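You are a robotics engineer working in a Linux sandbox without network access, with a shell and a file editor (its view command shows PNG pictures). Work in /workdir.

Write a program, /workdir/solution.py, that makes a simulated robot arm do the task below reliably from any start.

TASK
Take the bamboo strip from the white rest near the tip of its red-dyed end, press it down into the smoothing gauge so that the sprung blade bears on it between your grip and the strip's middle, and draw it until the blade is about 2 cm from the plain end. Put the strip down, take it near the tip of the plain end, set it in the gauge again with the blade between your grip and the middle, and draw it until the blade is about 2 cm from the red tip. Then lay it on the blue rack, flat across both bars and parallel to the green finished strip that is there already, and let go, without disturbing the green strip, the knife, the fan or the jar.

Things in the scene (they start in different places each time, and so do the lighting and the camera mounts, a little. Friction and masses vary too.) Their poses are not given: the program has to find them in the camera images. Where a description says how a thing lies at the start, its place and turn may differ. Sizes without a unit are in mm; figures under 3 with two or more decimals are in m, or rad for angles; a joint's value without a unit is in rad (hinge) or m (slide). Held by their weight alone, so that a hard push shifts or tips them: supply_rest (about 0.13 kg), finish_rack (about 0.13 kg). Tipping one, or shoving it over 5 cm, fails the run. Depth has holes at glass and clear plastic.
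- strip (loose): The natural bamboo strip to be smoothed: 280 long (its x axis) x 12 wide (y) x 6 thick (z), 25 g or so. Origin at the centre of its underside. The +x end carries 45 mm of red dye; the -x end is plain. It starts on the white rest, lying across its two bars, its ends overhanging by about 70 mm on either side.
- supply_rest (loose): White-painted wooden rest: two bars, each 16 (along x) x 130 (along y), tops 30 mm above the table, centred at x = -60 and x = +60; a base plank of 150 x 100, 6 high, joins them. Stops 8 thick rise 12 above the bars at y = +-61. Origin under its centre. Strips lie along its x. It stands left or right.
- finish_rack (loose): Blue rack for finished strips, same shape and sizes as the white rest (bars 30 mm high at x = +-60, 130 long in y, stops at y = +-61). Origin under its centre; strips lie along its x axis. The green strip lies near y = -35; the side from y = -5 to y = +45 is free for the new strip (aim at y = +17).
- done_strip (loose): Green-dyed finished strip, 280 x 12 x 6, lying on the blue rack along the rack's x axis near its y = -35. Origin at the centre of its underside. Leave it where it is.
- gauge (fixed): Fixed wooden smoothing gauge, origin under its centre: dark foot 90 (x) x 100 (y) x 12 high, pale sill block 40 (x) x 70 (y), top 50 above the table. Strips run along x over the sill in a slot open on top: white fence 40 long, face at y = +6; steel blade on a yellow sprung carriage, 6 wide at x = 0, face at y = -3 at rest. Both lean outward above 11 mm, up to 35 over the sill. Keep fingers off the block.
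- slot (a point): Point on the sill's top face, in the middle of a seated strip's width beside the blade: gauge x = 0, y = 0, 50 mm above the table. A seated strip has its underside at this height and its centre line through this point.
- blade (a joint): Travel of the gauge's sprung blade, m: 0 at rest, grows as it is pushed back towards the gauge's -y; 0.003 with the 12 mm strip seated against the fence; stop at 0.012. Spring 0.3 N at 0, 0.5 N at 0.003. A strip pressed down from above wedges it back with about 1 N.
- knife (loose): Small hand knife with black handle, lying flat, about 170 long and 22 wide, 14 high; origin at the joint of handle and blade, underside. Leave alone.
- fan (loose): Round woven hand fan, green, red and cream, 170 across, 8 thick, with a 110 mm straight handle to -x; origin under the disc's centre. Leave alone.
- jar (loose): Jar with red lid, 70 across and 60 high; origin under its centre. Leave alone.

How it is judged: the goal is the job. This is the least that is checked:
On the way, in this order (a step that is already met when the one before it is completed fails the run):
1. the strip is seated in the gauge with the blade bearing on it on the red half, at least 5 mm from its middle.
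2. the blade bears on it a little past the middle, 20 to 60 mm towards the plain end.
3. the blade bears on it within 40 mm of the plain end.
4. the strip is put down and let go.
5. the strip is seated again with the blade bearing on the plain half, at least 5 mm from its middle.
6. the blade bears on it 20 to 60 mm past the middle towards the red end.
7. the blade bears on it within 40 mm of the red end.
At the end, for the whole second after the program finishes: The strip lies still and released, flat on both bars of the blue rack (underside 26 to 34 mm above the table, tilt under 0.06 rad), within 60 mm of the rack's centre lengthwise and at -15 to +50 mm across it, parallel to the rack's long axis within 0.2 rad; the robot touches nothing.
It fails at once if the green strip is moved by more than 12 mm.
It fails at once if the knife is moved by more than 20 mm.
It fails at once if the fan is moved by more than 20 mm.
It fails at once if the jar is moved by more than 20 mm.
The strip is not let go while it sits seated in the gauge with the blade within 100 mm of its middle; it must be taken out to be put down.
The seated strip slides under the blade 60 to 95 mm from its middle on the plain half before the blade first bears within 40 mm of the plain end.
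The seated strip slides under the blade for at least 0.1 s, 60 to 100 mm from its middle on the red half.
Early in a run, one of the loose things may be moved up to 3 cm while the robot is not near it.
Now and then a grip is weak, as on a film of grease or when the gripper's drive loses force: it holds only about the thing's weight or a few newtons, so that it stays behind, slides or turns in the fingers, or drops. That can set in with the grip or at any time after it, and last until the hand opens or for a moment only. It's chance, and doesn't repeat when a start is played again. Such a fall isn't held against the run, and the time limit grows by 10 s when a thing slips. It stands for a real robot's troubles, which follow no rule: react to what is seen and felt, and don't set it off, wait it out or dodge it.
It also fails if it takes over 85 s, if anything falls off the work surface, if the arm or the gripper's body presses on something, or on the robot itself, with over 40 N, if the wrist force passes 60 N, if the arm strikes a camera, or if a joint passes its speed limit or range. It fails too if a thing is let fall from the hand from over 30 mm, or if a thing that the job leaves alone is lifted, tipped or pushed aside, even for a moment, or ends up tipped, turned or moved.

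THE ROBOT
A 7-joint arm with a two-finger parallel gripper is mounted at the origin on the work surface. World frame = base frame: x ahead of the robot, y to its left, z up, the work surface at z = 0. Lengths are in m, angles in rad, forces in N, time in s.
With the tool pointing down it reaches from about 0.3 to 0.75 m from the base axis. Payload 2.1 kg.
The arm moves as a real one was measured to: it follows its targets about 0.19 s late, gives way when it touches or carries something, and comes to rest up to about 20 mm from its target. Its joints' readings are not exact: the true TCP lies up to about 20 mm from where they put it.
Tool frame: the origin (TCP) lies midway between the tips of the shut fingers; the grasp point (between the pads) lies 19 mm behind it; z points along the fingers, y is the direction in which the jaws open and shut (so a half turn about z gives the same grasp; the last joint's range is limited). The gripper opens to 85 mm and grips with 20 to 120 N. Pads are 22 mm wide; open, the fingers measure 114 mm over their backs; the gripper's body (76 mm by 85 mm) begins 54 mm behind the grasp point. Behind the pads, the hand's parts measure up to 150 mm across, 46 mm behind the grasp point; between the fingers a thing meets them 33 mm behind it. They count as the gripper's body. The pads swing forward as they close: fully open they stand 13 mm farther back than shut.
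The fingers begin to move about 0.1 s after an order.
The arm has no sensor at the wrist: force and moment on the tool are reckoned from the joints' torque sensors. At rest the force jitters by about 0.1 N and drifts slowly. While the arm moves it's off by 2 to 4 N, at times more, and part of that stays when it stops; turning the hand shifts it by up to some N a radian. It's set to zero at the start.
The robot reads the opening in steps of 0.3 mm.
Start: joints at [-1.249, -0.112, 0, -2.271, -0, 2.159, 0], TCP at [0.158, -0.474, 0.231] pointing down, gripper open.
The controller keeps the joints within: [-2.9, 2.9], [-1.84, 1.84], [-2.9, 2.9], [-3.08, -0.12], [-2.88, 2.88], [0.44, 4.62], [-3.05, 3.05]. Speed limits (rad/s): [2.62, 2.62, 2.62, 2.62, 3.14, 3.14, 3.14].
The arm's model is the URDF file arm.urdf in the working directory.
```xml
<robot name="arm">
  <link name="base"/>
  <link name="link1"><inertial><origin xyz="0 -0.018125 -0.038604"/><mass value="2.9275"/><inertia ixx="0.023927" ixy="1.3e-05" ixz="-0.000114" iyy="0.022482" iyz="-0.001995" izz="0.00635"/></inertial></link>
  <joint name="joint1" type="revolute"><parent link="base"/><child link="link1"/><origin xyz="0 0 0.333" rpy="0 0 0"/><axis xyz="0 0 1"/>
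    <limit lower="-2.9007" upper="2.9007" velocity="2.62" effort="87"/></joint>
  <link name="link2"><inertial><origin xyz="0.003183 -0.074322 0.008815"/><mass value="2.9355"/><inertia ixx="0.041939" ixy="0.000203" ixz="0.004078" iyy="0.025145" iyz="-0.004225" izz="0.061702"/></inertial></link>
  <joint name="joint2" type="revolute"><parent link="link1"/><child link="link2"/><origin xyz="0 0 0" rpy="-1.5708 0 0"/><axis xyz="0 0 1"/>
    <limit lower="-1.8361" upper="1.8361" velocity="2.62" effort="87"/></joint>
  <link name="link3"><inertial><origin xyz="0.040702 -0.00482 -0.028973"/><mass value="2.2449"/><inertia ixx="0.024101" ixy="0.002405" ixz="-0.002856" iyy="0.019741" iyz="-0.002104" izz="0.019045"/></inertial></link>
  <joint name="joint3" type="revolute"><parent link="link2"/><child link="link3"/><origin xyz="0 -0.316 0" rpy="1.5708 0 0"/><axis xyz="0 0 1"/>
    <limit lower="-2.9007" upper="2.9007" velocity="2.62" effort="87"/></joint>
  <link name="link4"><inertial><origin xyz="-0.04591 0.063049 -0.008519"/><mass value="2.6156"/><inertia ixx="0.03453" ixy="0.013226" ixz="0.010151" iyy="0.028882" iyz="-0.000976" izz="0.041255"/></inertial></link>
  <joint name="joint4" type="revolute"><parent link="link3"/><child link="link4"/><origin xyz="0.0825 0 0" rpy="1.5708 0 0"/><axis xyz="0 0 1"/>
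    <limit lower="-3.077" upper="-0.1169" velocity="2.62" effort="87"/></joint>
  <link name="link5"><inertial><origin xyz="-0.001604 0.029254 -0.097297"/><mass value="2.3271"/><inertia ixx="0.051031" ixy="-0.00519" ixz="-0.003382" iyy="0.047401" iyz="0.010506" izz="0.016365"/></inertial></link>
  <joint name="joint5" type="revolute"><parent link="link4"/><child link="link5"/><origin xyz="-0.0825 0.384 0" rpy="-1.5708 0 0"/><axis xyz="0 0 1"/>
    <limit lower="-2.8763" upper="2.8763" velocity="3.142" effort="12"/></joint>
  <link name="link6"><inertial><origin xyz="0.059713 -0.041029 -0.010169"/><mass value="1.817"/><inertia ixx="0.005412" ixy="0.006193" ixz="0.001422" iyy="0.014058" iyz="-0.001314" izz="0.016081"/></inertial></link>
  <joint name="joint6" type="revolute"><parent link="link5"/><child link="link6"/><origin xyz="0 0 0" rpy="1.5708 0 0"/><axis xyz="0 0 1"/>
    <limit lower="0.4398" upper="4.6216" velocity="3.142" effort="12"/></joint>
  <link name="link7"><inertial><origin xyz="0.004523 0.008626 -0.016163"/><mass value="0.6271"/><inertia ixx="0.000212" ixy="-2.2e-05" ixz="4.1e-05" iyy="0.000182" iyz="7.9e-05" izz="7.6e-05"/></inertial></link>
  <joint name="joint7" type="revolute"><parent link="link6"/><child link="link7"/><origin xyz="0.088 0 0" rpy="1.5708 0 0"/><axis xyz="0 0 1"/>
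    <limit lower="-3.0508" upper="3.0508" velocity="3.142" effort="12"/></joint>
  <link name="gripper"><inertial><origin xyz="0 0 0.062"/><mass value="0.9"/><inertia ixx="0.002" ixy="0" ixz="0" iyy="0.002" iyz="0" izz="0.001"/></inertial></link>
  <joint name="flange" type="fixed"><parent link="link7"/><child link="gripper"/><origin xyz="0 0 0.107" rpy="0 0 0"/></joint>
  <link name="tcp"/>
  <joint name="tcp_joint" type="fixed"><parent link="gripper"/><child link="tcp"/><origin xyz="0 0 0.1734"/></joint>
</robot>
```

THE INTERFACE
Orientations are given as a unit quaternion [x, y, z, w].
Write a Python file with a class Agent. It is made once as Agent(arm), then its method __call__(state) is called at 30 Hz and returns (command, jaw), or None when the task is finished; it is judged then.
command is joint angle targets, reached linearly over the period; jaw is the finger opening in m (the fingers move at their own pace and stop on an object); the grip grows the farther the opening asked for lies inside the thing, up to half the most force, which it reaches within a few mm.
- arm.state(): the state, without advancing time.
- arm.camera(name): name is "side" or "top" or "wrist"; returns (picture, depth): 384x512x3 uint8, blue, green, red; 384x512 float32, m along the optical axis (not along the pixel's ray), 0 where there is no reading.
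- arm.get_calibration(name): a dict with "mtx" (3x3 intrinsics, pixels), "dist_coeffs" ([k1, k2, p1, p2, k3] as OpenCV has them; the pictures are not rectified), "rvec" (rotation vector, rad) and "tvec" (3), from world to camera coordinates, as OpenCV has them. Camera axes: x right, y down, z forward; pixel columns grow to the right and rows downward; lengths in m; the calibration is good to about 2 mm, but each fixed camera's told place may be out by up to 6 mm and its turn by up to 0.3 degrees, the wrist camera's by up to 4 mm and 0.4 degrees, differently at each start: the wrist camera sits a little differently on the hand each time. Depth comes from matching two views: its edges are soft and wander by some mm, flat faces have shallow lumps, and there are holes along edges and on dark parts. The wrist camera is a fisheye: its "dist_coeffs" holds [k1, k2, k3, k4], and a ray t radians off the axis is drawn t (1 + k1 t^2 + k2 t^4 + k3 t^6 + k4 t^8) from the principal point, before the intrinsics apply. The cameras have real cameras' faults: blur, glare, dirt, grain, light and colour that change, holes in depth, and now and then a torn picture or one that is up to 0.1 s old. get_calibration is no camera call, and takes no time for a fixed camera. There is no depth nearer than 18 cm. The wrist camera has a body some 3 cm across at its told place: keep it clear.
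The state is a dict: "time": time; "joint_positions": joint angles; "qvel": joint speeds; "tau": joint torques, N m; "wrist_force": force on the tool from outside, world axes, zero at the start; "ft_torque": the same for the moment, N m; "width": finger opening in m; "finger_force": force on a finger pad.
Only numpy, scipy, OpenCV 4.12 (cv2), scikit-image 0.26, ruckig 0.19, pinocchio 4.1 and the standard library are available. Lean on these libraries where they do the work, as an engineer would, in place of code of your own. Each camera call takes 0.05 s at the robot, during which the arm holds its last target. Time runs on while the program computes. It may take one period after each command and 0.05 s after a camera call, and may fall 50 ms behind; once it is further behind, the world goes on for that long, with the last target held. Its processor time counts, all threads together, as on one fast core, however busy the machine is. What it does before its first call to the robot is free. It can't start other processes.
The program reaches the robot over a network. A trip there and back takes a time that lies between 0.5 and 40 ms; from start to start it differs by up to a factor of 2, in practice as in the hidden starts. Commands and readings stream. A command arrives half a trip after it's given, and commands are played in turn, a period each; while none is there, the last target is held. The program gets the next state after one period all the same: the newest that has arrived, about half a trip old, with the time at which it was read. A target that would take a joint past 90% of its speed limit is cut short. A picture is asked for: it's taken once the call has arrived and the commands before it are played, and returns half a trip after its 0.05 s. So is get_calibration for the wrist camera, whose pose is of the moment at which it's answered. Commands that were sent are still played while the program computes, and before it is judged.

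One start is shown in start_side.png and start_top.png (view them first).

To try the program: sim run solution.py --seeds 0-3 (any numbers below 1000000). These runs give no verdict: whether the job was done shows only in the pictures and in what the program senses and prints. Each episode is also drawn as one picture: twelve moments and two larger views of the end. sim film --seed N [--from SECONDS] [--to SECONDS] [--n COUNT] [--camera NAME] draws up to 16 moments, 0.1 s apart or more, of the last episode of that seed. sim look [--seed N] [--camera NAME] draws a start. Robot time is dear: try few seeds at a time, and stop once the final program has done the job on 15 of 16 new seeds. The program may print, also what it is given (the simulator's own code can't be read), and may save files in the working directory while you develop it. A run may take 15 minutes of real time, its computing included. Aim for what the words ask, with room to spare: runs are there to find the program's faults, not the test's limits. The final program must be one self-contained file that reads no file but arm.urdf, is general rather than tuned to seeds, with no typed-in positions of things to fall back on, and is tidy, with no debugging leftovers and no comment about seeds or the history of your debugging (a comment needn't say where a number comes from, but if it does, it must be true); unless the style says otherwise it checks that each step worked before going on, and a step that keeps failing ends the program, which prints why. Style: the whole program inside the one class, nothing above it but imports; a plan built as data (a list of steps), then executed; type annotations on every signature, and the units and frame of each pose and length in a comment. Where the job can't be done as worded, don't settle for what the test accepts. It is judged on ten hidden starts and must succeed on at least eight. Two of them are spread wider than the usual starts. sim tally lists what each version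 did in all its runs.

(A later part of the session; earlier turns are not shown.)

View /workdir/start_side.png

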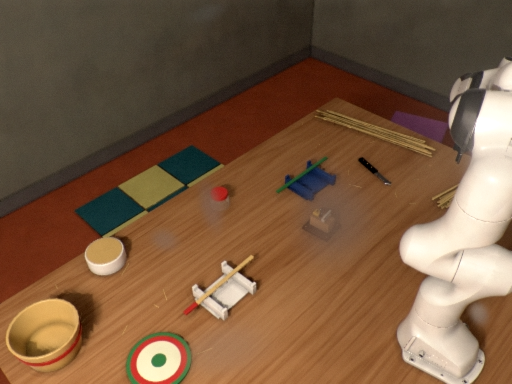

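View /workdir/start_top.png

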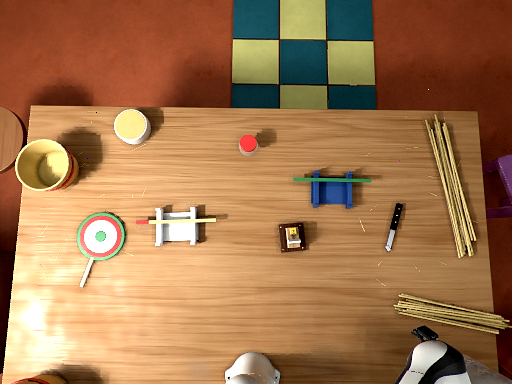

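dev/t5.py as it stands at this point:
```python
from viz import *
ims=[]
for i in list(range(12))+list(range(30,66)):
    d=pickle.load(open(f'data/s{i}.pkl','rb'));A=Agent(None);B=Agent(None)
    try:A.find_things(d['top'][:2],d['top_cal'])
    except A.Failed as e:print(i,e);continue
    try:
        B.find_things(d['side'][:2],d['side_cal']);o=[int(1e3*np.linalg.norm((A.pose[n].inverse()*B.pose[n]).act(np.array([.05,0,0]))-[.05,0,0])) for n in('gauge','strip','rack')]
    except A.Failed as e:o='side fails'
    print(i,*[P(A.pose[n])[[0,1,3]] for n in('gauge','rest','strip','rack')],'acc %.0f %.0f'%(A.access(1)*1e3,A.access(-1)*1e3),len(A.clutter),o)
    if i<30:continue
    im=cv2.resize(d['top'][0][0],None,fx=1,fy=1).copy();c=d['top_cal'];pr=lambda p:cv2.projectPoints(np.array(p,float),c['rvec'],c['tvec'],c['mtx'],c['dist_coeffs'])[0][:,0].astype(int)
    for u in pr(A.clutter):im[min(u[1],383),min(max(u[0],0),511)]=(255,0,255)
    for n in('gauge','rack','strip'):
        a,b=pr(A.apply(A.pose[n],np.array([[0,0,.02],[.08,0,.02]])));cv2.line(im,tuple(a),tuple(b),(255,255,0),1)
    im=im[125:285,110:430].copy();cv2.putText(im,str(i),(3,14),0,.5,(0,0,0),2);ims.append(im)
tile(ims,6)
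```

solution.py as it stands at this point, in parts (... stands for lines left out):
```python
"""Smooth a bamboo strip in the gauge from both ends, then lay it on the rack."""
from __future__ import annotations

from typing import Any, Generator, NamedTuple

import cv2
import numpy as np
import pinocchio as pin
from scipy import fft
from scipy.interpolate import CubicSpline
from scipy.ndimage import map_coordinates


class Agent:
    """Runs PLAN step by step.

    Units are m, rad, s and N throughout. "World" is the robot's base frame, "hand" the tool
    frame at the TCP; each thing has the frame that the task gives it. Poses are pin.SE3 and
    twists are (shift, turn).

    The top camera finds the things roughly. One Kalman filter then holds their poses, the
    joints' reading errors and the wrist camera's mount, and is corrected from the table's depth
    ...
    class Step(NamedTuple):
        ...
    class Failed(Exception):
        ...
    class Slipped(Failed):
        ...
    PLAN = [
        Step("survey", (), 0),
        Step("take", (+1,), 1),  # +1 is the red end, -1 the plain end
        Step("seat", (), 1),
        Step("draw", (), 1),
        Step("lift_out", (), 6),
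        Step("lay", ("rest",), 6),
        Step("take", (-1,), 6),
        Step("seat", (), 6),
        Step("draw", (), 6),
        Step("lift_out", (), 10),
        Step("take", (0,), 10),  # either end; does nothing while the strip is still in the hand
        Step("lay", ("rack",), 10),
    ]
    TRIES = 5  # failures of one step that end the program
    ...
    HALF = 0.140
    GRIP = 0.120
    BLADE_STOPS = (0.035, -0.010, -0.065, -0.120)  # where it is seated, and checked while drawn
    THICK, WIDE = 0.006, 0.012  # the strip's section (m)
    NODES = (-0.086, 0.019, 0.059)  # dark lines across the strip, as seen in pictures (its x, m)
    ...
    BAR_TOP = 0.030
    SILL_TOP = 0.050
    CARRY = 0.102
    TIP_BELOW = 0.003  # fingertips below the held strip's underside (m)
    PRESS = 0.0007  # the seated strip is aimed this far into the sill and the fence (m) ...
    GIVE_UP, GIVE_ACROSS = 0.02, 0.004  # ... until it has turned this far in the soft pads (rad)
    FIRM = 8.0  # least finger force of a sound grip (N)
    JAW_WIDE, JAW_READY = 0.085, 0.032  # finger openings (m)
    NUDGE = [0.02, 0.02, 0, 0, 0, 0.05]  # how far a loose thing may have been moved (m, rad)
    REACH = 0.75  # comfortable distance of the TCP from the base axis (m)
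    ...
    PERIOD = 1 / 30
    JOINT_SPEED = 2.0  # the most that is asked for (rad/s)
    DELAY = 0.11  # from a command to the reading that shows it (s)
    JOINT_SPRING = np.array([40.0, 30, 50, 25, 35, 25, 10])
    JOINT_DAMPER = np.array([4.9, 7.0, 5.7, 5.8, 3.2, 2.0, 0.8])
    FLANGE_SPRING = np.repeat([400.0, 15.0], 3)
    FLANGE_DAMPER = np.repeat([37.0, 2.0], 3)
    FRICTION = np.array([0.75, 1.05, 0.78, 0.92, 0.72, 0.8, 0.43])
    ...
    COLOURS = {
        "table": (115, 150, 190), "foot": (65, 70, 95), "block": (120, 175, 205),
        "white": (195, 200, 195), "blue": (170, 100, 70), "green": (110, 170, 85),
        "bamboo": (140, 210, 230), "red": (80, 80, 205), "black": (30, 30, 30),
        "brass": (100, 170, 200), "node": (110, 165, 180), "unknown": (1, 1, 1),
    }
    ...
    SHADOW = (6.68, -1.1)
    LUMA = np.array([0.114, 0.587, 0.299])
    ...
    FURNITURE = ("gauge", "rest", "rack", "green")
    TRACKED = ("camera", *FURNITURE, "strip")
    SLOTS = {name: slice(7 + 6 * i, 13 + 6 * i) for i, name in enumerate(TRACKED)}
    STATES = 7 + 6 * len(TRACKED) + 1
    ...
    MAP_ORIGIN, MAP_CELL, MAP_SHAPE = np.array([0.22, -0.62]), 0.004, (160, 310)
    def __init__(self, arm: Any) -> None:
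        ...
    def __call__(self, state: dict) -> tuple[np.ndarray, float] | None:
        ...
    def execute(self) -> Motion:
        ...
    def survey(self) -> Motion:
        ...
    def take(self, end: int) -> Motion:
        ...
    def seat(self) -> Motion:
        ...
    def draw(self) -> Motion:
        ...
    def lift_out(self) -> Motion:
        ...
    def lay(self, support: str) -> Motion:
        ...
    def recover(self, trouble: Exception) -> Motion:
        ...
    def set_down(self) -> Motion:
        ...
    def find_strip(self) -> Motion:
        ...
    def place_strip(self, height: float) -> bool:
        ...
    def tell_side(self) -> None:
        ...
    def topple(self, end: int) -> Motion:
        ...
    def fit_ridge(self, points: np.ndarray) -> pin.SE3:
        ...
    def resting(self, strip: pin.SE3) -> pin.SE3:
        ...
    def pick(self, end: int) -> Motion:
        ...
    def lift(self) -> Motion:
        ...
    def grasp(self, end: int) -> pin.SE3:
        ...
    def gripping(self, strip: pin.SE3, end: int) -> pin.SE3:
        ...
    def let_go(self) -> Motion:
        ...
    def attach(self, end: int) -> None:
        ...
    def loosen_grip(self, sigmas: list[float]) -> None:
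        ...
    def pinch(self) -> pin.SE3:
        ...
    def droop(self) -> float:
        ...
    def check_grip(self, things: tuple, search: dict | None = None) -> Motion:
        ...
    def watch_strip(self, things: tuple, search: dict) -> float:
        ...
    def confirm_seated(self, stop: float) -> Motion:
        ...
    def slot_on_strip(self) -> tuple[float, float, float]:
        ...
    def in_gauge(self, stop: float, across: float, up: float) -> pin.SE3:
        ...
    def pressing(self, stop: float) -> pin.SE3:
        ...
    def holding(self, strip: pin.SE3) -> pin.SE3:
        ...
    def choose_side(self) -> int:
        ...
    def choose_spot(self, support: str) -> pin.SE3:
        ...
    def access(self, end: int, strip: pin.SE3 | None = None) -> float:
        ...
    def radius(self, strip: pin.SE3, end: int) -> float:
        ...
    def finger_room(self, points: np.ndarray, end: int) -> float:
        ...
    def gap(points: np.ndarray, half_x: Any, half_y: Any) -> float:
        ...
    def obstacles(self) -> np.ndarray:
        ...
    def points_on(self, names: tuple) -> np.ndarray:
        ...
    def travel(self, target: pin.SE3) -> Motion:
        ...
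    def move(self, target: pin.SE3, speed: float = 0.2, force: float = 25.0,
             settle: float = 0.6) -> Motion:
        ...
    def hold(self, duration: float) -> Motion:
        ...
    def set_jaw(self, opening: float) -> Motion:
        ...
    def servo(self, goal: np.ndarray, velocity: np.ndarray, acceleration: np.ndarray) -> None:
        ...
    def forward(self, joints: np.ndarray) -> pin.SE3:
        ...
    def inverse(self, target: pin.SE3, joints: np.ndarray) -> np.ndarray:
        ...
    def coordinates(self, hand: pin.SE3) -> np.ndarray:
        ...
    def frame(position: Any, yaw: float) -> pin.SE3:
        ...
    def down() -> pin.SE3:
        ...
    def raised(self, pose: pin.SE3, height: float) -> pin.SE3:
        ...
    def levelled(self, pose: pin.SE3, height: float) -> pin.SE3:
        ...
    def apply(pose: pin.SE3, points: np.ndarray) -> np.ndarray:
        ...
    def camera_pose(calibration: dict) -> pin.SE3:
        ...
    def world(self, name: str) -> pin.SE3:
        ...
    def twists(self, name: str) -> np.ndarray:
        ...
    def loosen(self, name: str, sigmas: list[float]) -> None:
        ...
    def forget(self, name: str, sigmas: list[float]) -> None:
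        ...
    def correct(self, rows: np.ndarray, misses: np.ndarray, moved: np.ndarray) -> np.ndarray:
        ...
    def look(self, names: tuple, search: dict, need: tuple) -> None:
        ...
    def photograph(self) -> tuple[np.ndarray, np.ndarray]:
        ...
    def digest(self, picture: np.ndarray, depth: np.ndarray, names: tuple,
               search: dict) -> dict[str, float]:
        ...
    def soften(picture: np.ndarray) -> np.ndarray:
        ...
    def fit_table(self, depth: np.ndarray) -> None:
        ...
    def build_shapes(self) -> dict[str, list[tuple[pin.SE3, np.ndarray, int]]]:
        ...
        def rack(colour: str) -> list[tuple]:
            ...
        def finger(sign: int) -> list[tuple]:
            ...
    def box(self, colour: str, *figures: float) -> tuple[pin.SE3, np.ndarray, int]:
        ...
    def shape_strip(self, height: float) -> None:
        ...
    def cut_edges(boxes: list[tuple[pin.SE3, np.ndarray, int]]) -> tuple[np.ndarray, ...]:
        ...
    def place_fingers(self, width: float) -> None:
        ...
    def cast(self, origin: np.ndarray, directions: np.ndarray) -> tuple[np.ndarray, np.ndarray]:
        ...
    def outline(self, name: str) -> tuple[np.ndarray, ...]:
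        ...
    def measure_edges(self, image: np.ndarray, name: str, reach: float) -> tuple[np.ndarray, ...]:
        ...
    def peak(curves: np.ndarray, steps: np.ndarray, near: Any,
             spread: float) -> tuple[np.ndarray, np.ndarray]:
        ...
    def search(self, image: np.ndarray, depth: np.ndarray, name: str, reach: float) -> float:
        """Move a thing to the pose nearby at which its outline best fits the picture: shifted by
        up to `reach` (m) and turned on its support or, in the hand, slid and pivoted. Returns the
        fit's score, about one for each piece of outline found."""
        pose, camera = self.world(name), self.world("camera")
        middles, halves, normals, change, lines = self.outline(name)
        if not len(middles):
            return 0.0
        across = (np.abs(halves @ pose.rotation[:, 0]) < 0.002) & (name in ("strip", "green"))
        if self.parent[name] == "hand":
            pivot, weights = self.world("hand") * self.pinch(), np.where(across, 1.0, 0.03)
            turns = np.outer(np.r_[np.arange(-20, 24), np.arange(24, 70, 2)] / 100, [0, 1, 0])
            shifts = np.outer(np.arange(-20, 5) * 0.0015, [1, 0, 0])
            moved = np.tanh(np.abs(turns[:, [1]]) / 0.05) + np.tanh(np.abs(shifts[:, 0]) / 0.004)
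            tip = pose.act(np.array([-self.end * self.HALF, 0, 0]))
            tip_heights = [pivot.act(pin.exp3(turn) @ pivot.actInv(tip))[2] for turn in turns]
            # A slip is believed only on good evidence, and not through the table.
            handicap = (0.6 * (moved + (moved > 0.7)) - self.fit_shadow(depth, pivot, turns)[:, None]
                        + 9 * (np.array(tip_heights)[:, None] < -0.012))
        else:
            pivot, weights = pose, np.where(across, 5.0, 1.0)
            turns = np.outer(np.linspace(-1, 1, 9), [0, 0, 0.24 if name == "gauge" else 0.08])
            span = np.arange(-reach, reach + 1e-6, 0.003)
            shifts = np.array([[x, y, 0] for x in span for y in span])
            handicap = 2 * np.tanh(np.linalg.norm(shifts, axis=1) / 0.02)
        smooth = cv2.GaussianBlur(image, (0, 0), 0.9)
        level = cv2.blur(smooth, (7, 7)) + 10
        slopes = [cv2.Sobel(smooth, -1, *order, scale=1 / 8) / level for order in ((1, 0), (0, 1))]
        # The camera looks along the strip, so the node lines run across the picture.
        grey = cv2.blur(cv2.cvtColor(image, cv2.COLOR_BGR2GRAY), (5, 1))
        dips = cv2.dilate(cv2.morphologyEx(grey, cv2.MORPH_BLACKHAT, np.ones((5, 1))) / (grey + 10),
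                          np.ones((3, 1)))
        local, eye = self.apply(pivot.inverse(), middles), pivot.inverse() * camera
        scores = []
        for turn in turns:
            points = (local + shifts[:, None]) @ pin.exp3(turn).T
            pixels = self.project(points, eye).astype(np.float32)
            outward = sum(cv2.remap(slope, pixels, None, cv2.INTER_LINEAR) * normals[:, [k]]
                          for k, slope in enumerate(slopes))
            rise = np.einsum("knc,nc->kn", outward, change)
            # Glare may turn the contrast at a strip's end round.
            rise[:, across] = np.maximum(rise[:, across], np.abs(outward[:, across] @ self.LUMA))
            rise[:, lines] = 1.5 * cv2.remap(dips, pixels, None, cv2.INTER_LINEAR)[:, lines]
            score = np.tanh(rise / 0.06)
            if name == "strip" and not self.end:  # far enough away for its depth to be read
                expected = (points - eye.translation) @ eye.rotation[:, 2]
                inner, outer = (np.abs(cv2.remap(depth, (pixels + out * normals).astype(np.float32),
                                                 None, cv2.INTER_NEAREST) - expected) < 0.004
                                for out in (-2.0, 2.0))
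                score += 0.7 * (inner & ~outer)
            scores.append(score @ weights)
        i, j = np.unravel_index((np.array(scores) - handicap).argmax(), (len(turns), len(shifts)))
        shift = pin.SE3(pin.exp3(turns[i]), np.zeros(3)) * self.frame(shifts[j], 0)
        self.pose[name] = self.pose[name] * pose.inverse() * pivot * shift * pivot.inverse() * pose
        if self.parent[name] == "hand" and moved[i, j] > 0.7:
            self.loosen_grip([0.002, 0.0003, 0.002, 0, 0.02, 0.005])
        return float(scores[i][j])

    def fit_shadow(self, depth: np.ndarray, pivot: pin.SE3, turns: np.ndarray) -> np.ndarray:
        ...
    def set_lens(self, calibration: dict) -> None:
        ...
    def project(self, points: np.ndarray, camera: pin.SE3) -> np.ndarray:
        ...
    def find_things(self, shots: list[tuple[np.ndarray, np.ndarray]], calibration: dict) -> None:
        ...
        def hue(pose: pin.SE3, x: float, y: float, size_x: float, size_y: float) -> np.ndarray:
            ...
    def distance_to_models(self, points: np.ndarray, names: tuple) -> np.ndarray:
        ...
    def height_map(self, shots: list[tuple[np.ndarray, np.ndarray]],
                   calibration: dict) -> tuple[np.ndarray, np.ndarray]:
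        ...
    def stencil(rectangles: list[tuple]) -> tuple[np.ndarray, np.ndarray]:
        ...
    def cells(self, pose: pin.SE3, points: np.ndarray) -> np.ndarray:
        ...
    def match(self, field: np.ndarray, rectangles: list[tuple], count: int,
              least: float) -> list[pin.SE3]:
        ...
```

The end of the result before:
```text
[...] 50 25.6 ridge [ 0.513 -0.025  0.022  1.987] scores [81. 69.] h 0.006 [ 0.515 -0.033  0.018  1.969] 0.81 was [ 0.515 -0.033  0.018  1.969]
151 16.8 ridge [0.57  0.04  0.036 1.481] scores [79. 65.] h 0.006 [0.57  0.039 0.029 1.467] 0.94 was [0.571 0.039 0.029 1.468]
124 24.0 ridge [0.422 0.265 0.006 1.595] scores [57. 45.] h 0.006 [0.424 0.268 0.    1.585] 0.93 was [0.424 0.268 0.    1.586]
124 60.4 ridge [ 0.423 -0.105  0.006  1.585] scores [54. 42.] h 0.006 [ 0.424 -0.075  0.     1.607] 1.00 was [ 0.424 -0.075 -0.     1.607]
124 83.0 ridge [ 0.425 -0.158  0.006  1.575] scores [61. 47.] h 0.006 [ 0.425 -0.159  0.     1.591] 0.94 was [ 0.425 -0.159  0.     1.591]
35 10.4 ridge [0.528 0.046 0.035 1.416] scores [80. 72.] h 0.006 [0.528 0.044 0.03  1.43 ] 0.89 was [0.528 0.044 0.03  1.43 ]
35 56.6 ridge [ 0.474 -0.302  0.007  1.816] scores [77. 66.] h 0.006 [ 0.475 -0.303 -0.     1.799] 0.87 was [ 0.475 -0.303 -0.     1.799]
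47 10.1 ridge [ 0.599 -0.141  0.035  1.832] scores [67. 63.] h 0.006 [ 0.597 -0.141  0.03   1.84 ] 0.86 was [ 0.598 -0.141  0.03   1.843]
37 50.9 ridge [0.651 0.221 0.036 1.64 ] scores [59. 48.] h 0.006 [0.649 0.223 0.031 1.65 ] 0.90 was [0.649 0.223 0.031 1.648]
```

```bash
cd /workdir && awk 'length>100{print FILENAME":"FNR": "length": "$0}' solution.py; python3 - <<'E'
import ast,re
s=open('solution.py').read();t=ast.parse(s)
for n in ast.walk(t):
    if isinstance(n,ast.FunctionDef):
        if n.returns is None or any(a.annotation is None and a.arg!='self' for a in n.args.args+([n.args.vararg] if n.args.vararg else [])):print('unannotated',n.name)
        if len(re.findall(r'\b%s\b'%n.name,s))<2:print('unused',n.name)
        st={x.id for x in ast.walk(n) if isinstance(x,ast.Name) and isinstance(x.ctx,ast.Store)};ld={x.id for x in ast.walk(n) if isinstance(x,ast.Name) and isinstance(x.ctx,ast.Load)}
        if st-ld-{'_'}:print('unused var',n.name,st-ld)
for c in set(re.findall(r'\b[A-Z][A-Z_]{2,}\b',s)):
    if len(re.findall(r'\b%s\b'%c,s))<2:print('const once',c)
print([type(x).__name__ for x in t.body])
E
grep -n -i "seed\|debug\|todo\|lambda" solution.py; wc -l solution.py
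```

```text
solution.py:964: 101:         return np.array(colours)[near.argmin(axis=0)].reshape(shape), near.min(axis=0).reshape(shape)
solution.py:1009: 101:         along = self.project(middles[:, None] + np.linspace(-0.6, 0.6, 5)[:, None] * halves[:, None],
solution.py:1078: 101:             handicap = (0.6 * (moved + (moved > 0.7)) - self.fit_shadow(depth, pivot, turns)[:, None]
solution.py:1191: 103:         if (hue(bamboo, 0.118, 0, 0.03, 0.006) - hue(bamboo, -0.118, 0, 0.03, 0.006)) @ [0, -1, 1] < 0:
solution.py:1213: 102:         if (hue(gauge, 0, 0.012, 0.024, 0.012) - hue(gauge, 0, -0.02, 0.016, 0.016)) @ [1, 0, -1] < 0:
unused __init__
unused __call__
const once MORPH_TOPHAT
const once WORLD
const once MORPH_BLACKHAT
const once INTER_NEAREST
['Expr', 'ImportFrom', 'ImportFrom', 'Import', 'Import', 'Import', 'ImportFrom', 'ImportFrom', 'ImportFrom', 'ClassDef']
1193:        rest, rack = (min(racks, key=lambda pose: np.linalg.norm(pose.translation - on.translation))
1301 solution.py
```

```bash
cd /workdir && python3 - <<'E'
exec(open('dev/ed.py').read())
rep('''"""Smooth a bamboo strip in the gauge from both ends, then lay it on the rack."""
''','')
rep('''    """Runs PLAN step by step.
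''','''    """Smooths a bamboo strip in the gauge from both ends and lays it on the rack, as PLAN says.
''')
rep('''        return np.array(colours)[near.argmin(axis=0)].reshape(shape), near.min(axis=0).reshape(shape)
''','''        first = np.array(colours)[near.argmin(axis=0)]
        return first.reshape(shape), near.min(axis=0).reshape(shape)
''')
rep('''        along = self.project(middles[:, None] + np.linspace(-0.6, 0.6, 5)[:, None] * halves[:, None],
                             camera)
''','''        spread = np.linspace(-0.6, 0.6, 5)[:, None] * halves[:, None]
        along = self.project(middles[:, None] + spread, camera)
''')
between('''            tip_heights = [''','''        else:
            pivot, weights = pose, np.where''','''            sunk = np.array([pivot.act(pin.exp3(turn) @ pivot.actInv(tip))[2] < -0.012
                             for turn in turns])
            # A slip is believed only on good evidence, and not through the table.
            handicap = (0.6 * (moved + (moved > 0.7))
                        + (9 * sunk - self.fit_shadow(depth, pivot, turns))[:, None])
''')
rep('''        if (hue(bamboo, 0.118, 0, 0.03, 0.006) - hue(bamboo, -0.118, 0, 0.03, 0.006)) @ [0, -1, 1] < 0:
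''','''        redness = [hue(bamboo, x, 0, 0.03, 0.006) @ [0, -1, 1] for x in (0.118, -0.118)]
        if redness[0] < redness[1]:
''')
rep('''        if (hue(gauge, 0, 0.012, 0.024, 0.012) - hue(gauge, 0, -0.02, 0.016, 0.016)) @ [1, 0, -1] < 0:
''','''        fence, carriage = hue(gauge, 0, 0.012, 0.024, 0.012), hue(gauge, 0, -0.02, 0.016, 0.016)
        if (fence - carriage) @ [1, 0, -1] < 0:  # white is bluer than yellow
''')
rep('''        rest, rack = (min(racks, key=lambda pose: np.linalg.norm(pose.translation - on.translation))
                      for on in (bamboo, green))
''','''        centres = np.array([pose.translation for pose in racks])
        rest, rack = (racks[np.linalg.norm(centres - on.translation, axis=1).argmin()]
                      for on in (bamboo, green))
''')
save()
E
awk 'length>100' solution.py; python3 dev/t5.py | cut -c1-75 | md5sum;  python3 dev/t5.py | grep -c acc; OMP_NUM_THREADS=1 python3 dev/bench.py 151 | head -2; md5sum solution.py; time sim run solution.py --seeds 100-107
```

```text
079ea47adb506f85a1e5a1dddbe2a349  -
48
151 held 46 missed droop 0 slide 0 | free 6 missed 0 | minshare 0.86
   20/197 20/209 19/227 20/9 20/9 20/8 20/3 20/1 20/-3 20/-7 20/9 20/10 20/8 20/15 19/13 19/10 20/-16 19/-10 19/-12 19/-14 19/6 19/9 19/8
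1cb4041f88a92950a9ba8fa3cff507ea  solution.py
seed 100: ran (55.81 s, 0.97 s of it while the program computed)
  peaks (forces smoothed over 0.04 s; joint_speed as a share of its limit): {'wrist_N': 3.41, 'joint_speed': 0.63}
  printed:
    7.9 s: step 1 (take) failed: the grip has gone weak
    54.4 s: the strip is smoothed and lies on the rack
seed 101: ran (48.29 s, 0.73 s of it while the program computed)
  peaks (forces smoothed over 0.04 s; joint_speed as a share of its limit): {'wrist_N': 3.88, 'joint_speed': 0.63}
  printed:
    46.9 s: the strip is smoothed and lies on the rack
seed 102: ran (49.15 s, 0.72 s of it while the program computed)
  peaks (forces smoothed over 0.04 s; joint_speed as a share of its limit): {'wrist_N': 3.59, 'joint_speed': 0.63}
  printed:
    47.8 s: the strip is smoothed and lies on the rack
seed 103: ran (48.2 s, 0.71 s of it while the program computed)
  peaks (forces smoothed over 0.04 s; joint_speed as a share of its limit): {'wrist_N': 3.92, 'joint_speed': 0.63}
  printed:
    46.8 s: the strip is smoothed and lies on the rack
seed 104: ran (49.22 s, 0.66 s of it while the program computed)
  peaks (forces smoothed over 0.04 s; joint_speed as a share of its limit): {'wrist_N': 3.99, 'joint_speed': 0.63}
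  printed:
    47.8 s: the strip is smoothed and lies on the rack
seed 105: ran (49.31 s, 0.72 s of it while the program computed)
  peaks (forces smoothed over 0.04 s; joint_speed as a share of its limit): {'wrist_N': 4.23, 'joint_speed': 0.63}
  printed:
    47.9 s: the strip is smoothed and lies on the rack
seed 106: ran (48.88 s, 0.8 s of it while the program computed)
  peaks (forces smoothed over 0.04 s; joint_speed as a share of its limit): {'wrist_N': 3.8, 'joint_speed': 0.63}
  printed:
    47.5 s: the strip is smoothed and lies on the rack
seed 107: ran (47.72 s, 0.63 s of it while the program computed)
  peaks (forces smoothed over 0.04 s; joint_speed as a share of its limit): {'wrist_N': 4.01, 'joint_speed': 0.63}
  printed:
    46.4 s: the strip is smoothed and lies on the rack
seed 100 drawn, picture: /workdir/pics/film_100_100.png
seed 101 drawn, picture: /workdir/pics/film_100_101.png
seed 102 drawn, picture: /workdir/pics/film_100_102.png
seed 103 drawn, picture: /workdir/pics/film_100_103.png
seed 104 drawn, picture: /workdir/pics/film_100_104.png
seed 105 drawn, picture: /workdir/pics/film_100_105.png
seed 106 drawn, picture: /workdir/pics/film_100_106.png
seed 107 drawn, picture: /workdir/pics/film_100_107.png
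8 run

real	4m18.391s
user	0m0.054s
sys	0m0.008s
```

```bash
cd /workdir && sim run solution.py --seeds 108-115 | grep -v drawn; sim tally | tail -3; python3 - <<'E'
import cv2,glob,numpy as np
ims=[]
for s in range(100,116):
    f=sorted(glob.glob(f'/workdir/pics/film_*_{s}.png'))[-1];im=cv2.imread(f)[675:960,130:480].copy();im=cv2.resize(im,None,fx=1.3,fy=1.3);cv2.putText(im,str(s),(5,25),0,.9,(0,0,0),2);ims.append(im)
cv2.imwrite('/workdir/m.png',np.vstack([np.hstack(ims[k:k+4]) for k in range(0,16,4)]))
E
```

View /workdir/m.png

```text
seed 108: ran (49.13 s, 0.9 s of it while the program computed)
  peaks (forces smoothed over 0.04 s; joint_speed as a share of its limit): {'wrist_N': 4.01, 'joint_speed': 0.64}
  printed:
    47.8 s: the strip is smoothed and lies on the rack
seed 109: ran (50.58 s, 0.77 s of it while the program computed)
  peaks (forces smoothed over 0.04 s; joint_speed as a share of its limit): {'wrist_N': 4.19, 'joint_speed': 0.63}
  printed:
    49.2 s: the strip is smoothed and lies on the rack
seed 110: ran (51.23 s, 0.75 s of it while the program computed)
  peaks (forces smoothed over 0.04 s; joint_speed as a share of its limit): {'wrist_N': 4.01, 'joint_speed': 0.64}
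  printed:
    49.9 s: the strip is smoothed and lies on the rack
seed 111: ran (48.66 s, 0.83 s of it while the program computed)
  peaks (forces smoothed over 0.04 s; joint_speed as a share of its limit): {'wrist_N': 3.9, 'joint_speed': 0.63}
  printed:
    47.3 s: the strip is smoothed and lies on the rack
seed 112: ran (71.82 s, 1.27 s of it while the program computed)
  peaks (forces smoothed over 0.04 s; joint_speed as a share of its limit): {'wrist_N': 4.77, 'joint_speed': 0.64}
  printed:
    8.9 s: step 1 (take) failed: the grip has gone weak
    41.9 s: step 7 (seat) failed: the grip has gone weak
    42.8 s: step 6 (take) failed: the strip has slipped: it droops 0.36 rad and its tip is 19 mm past the middle of the pads
    70.4 s: the strip is smoothed and lies on the rack
seed 113: ran (50.4 s, 0.81 s of it while the program computed)
  peaks (forces smoothed over 0.04 s; joint_speed as a share of its limit): {'wrist_N': 4.01, 'joint_speed': 0.63}
  printed:
    49.0 s: the strip is smoothed and lies on the rack
seed 114: ran (58.42 s, 0.92 s of it while the program computed)
  peaks (forces smoothed over 0.04 s; joint_speed as a share of its limit): {'wrist_N': 3.93, 'joint_speed': 0.63}
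  printed:
    31.9 s: step 6 (take) failed: the grip has gone weak
    57.0 s: the strip is smoothed and lies on the rack
seed 115: ran (48.63 s, 0.64 s of it while the program computed)
  peaks (forces smoothed over 0.04 s; joint_speed as a share of its limit): {'wrist_N': 4.05, 'joint_speed': 0.63}
  printed:
    47.3 s: the strip is smoothed and lies on the rack
8 run
version 29, dev/_run.py: 1 runs, on seeds 55; peak wrist force 9 N, highest fall 0 mm, largest shift of a thing to be left alone 0 mm
version 30, dev/_inj0.py: 1 runs, on seeds 0; peak wrist force 4 N, highest fall 0 mm, largest shift of a thing to be left alone 0 mm
version 31, solution.py as it stands: 16 runs, on seeds 100-115; peak wrist force 5 N, highest fall 9 mm, largest shift of a thing to be left alone 72 mm
```

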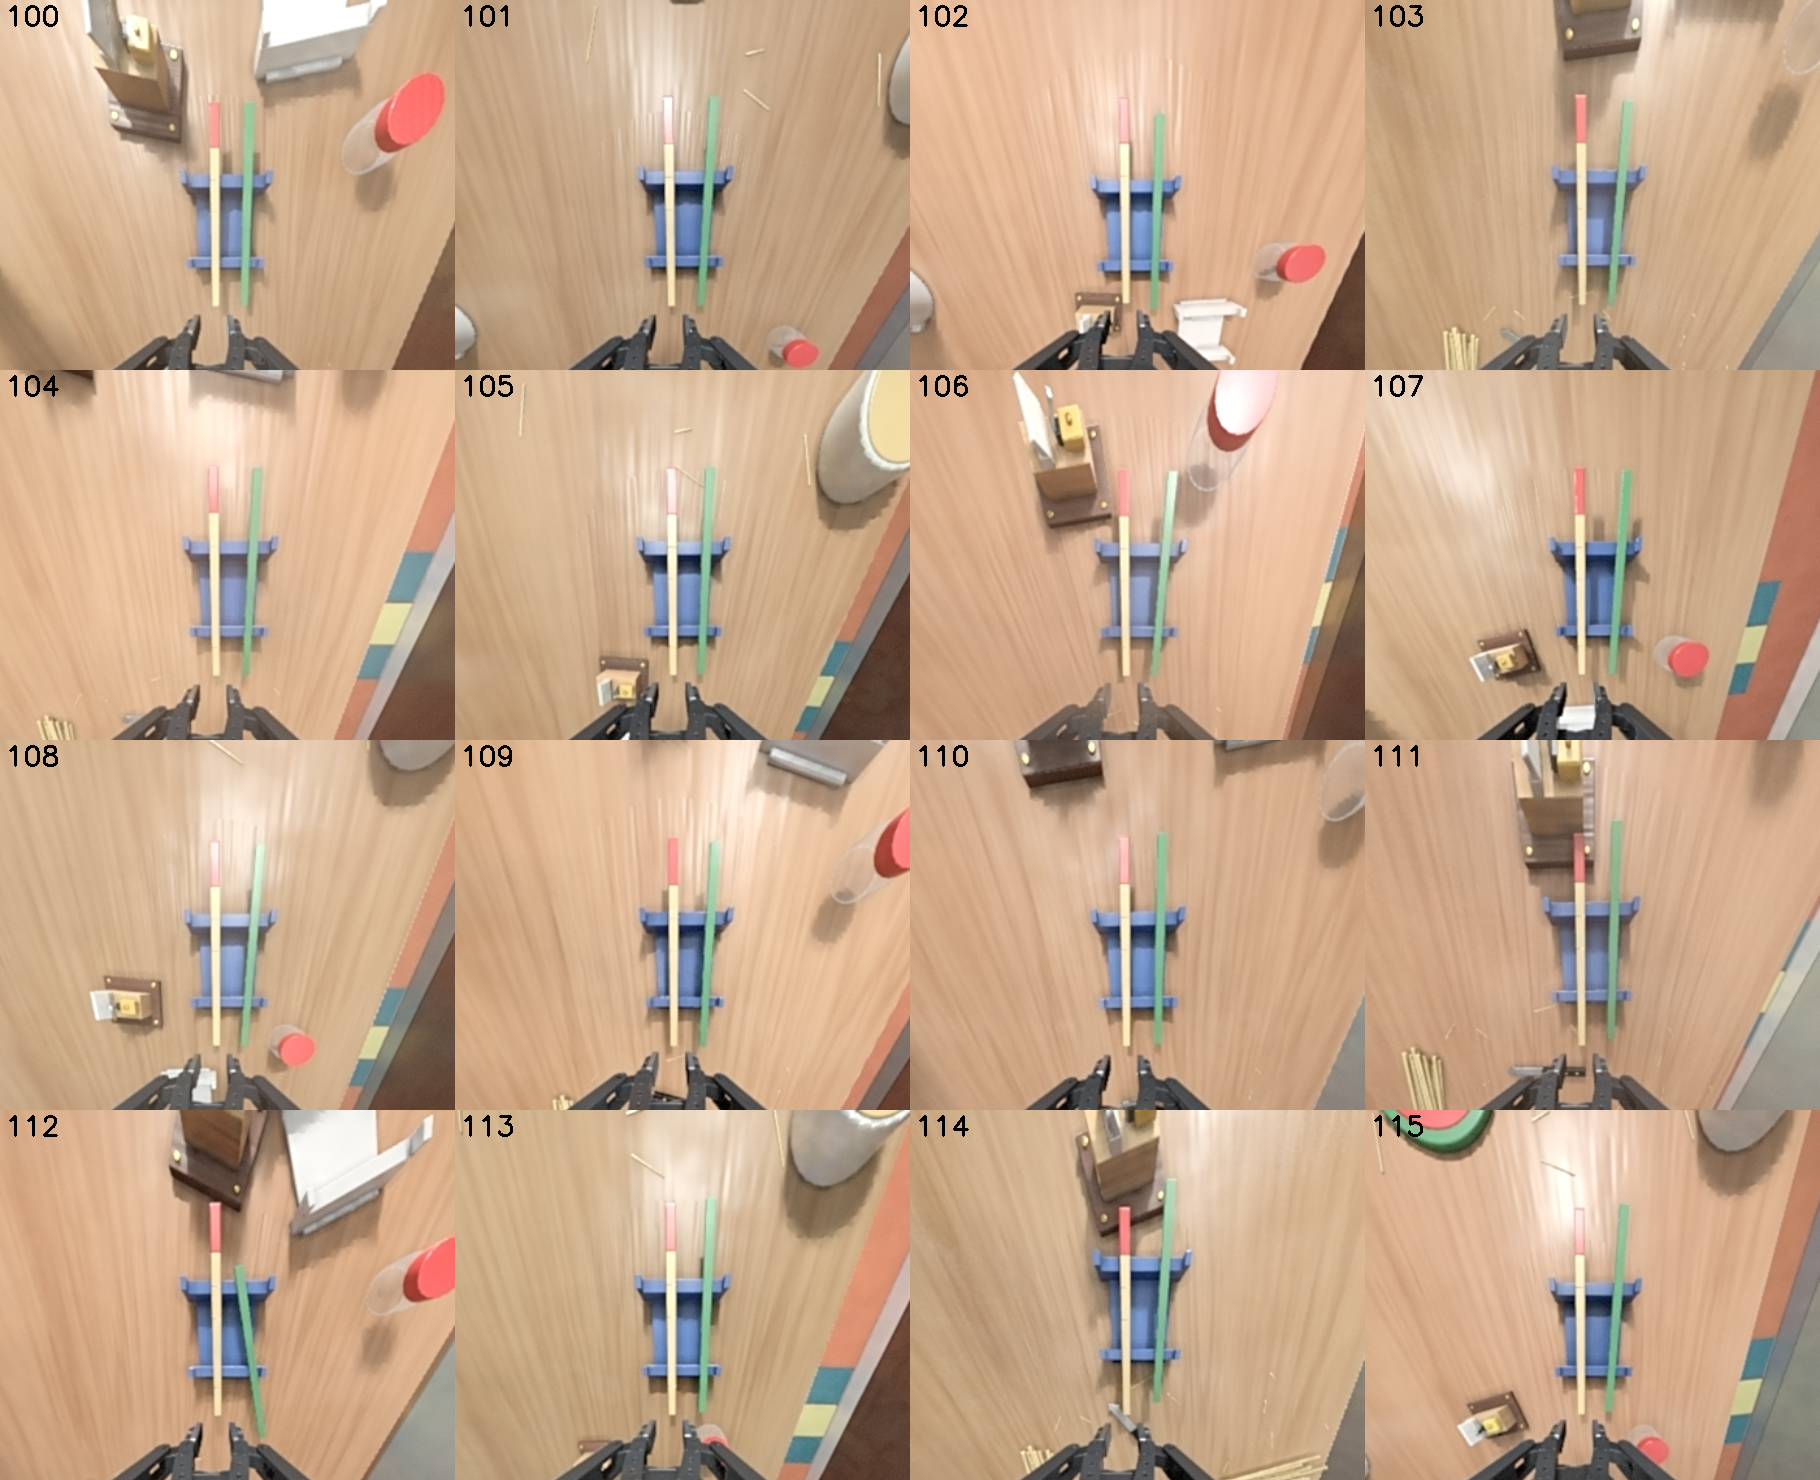

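```bash
cd /workdir && sim film --seed 112 --from 40.6 --to 47.5 --n 16 --camera top
```

```text
picture: /workdir/pics/part_4_112.png
```

View /workdir/pics/part_4_112.png

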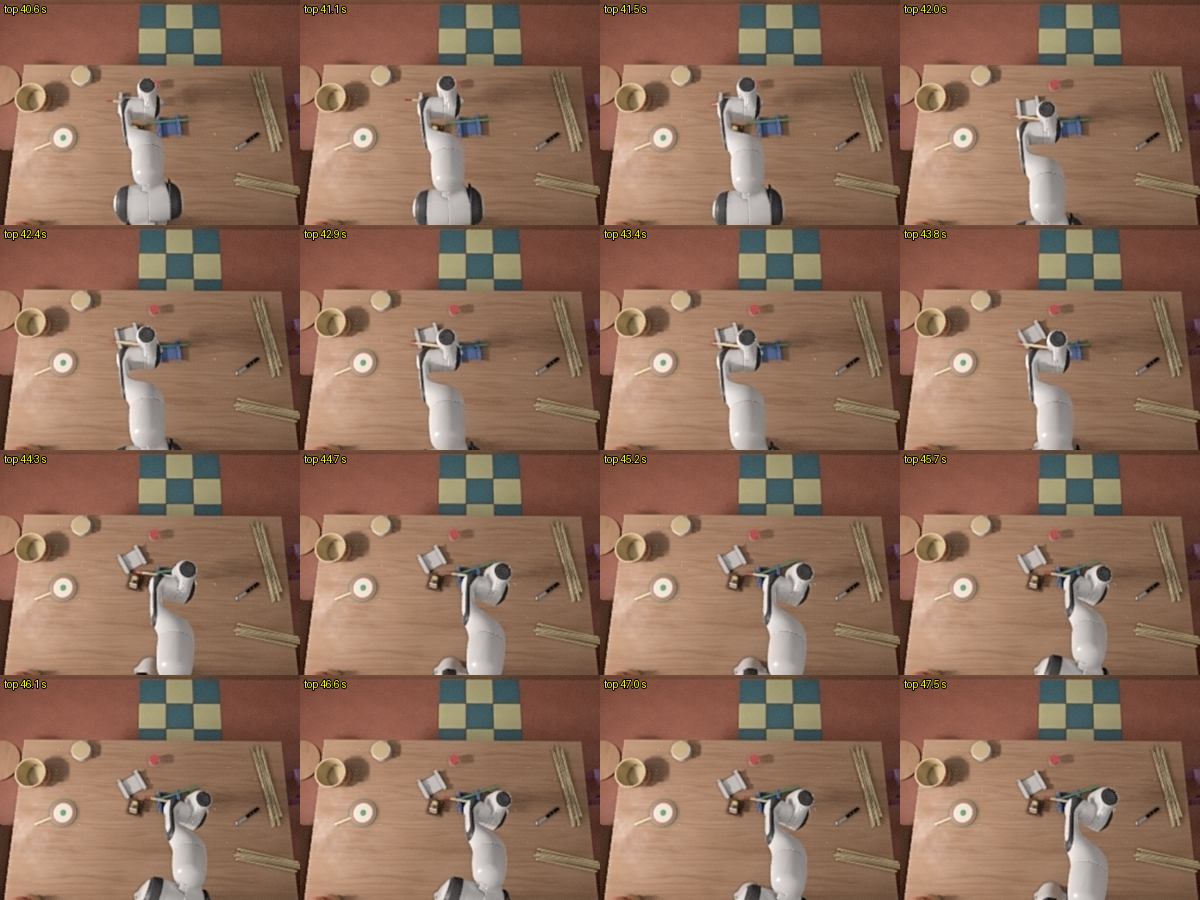

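```bash
cd /workdir && for a in "100 6 17" "114 30 41"; do set -- $a; sim film --seed $1 --from $2 --to $3 --n 8 --camera top; done; sim film --seed 109 --from 10 --to 45 --n 16 --camera wrist; ls -t pics | head -3; python3 - <<'E'
import cv2,glob,os,numpy as np
f=sorted(glob.glob('/workdir/pics/part_*'),key=os.path.getmtime)[-3:]
cv2.imwrite('/workdir/m.png',np.vstack([cv2.imread(x) for x in f]))
E
md5sum solution.py
```

View /workdir/m.png

```text
picture: /workdir/pics/part_5_100.png
picture: /workdir/pics/part_6_114.png
picture: /workdir/pics/part_7_109.png
part_7_109.png
part_6_114.png
part_5_100.png
1cb4041f88a92950a9ba8fa3cff507ea  solution.py
```

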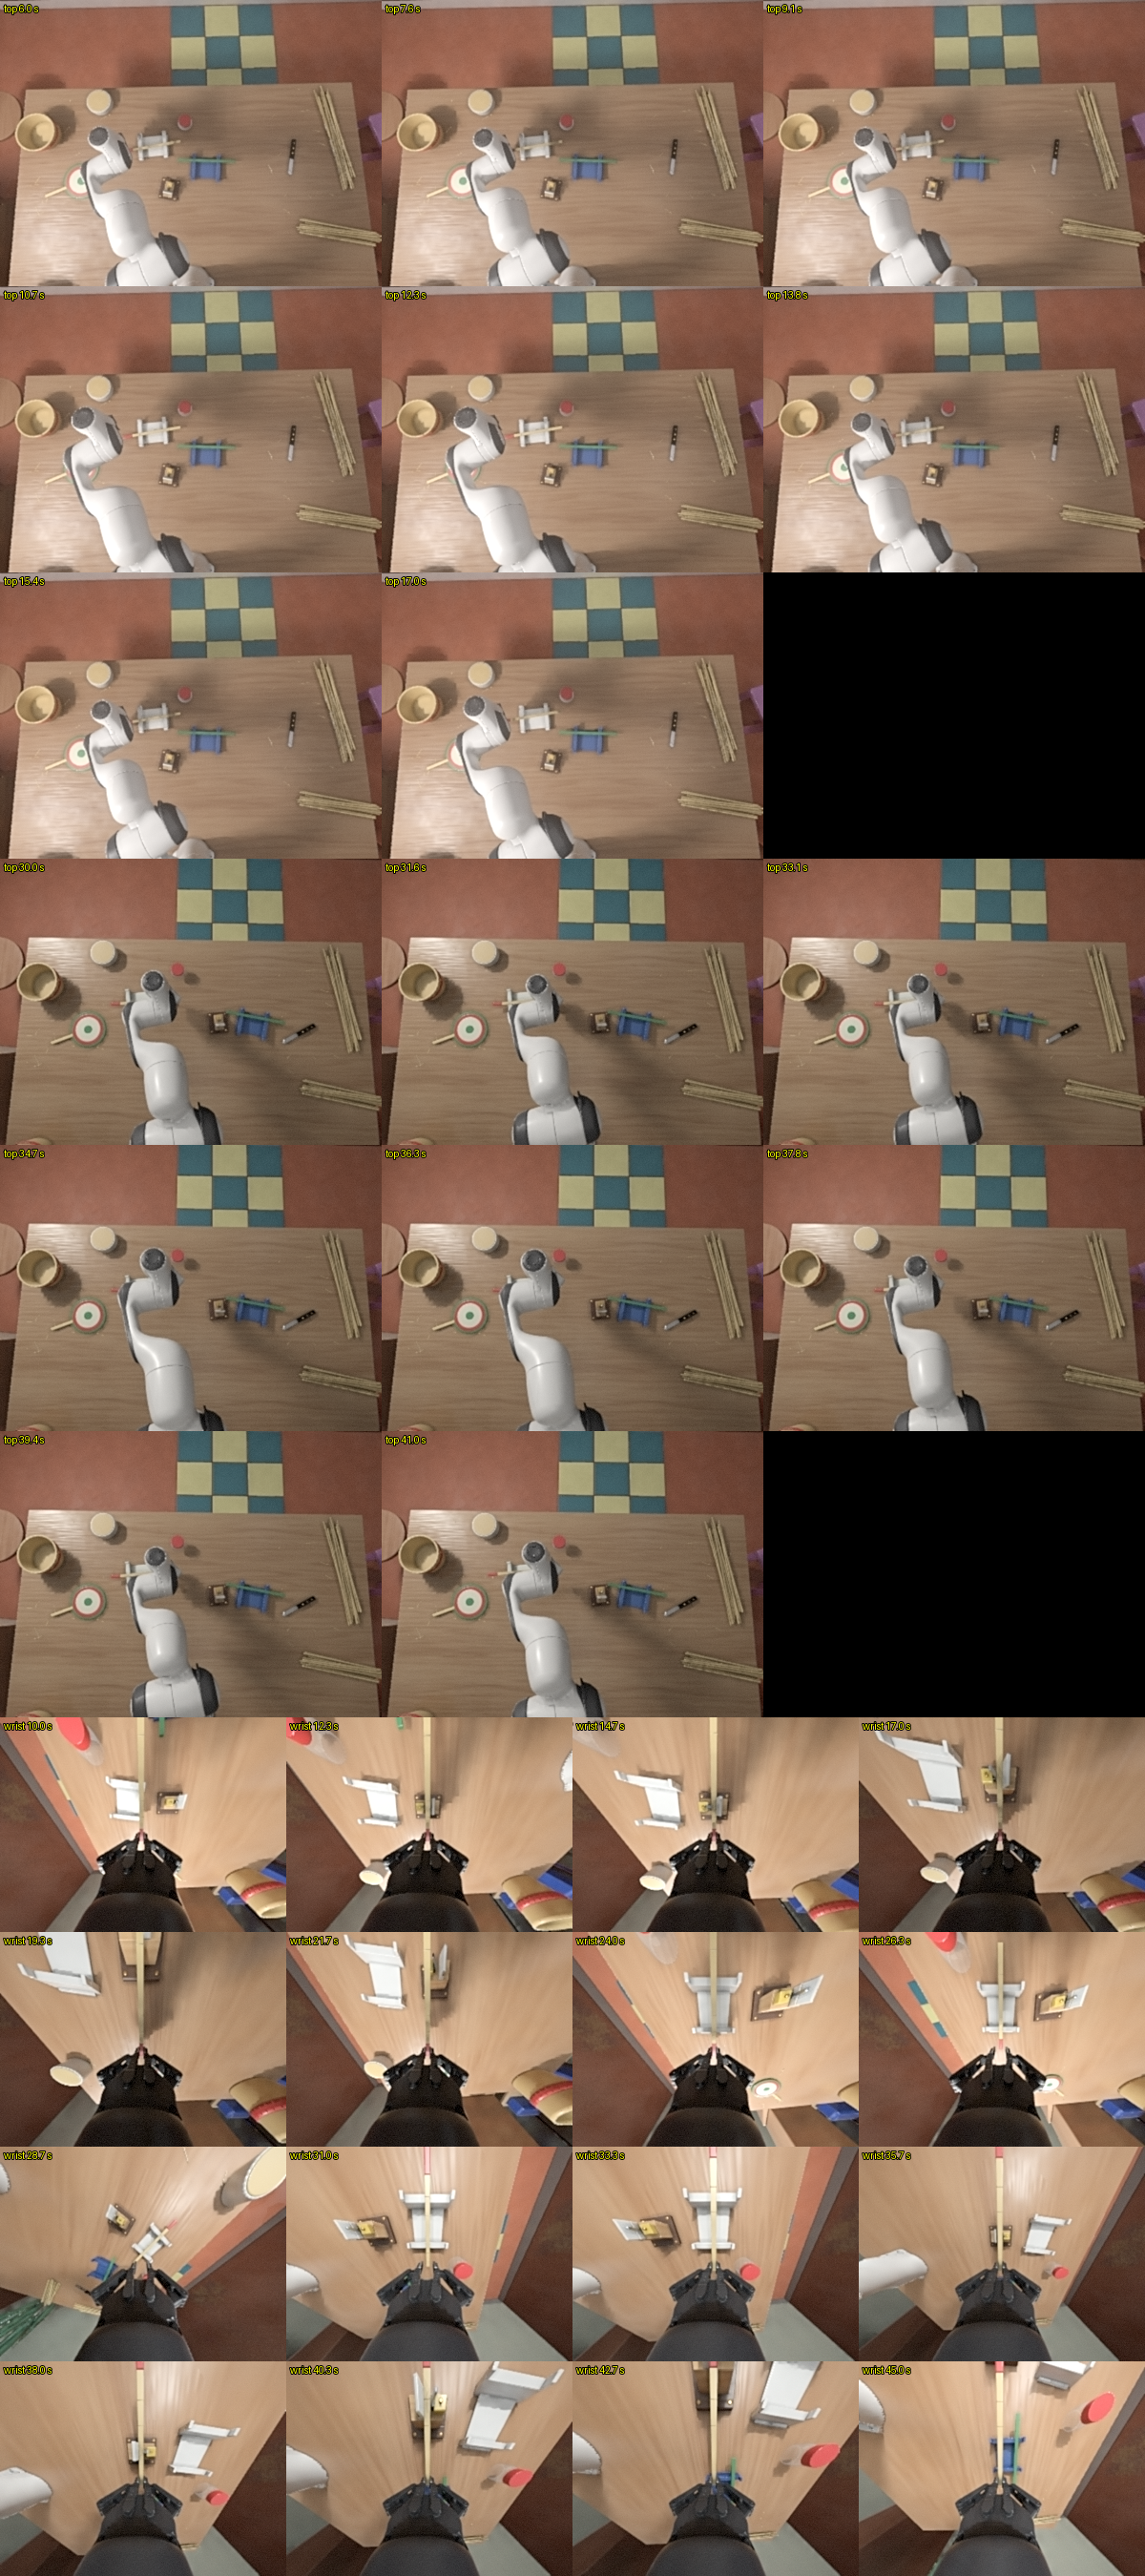

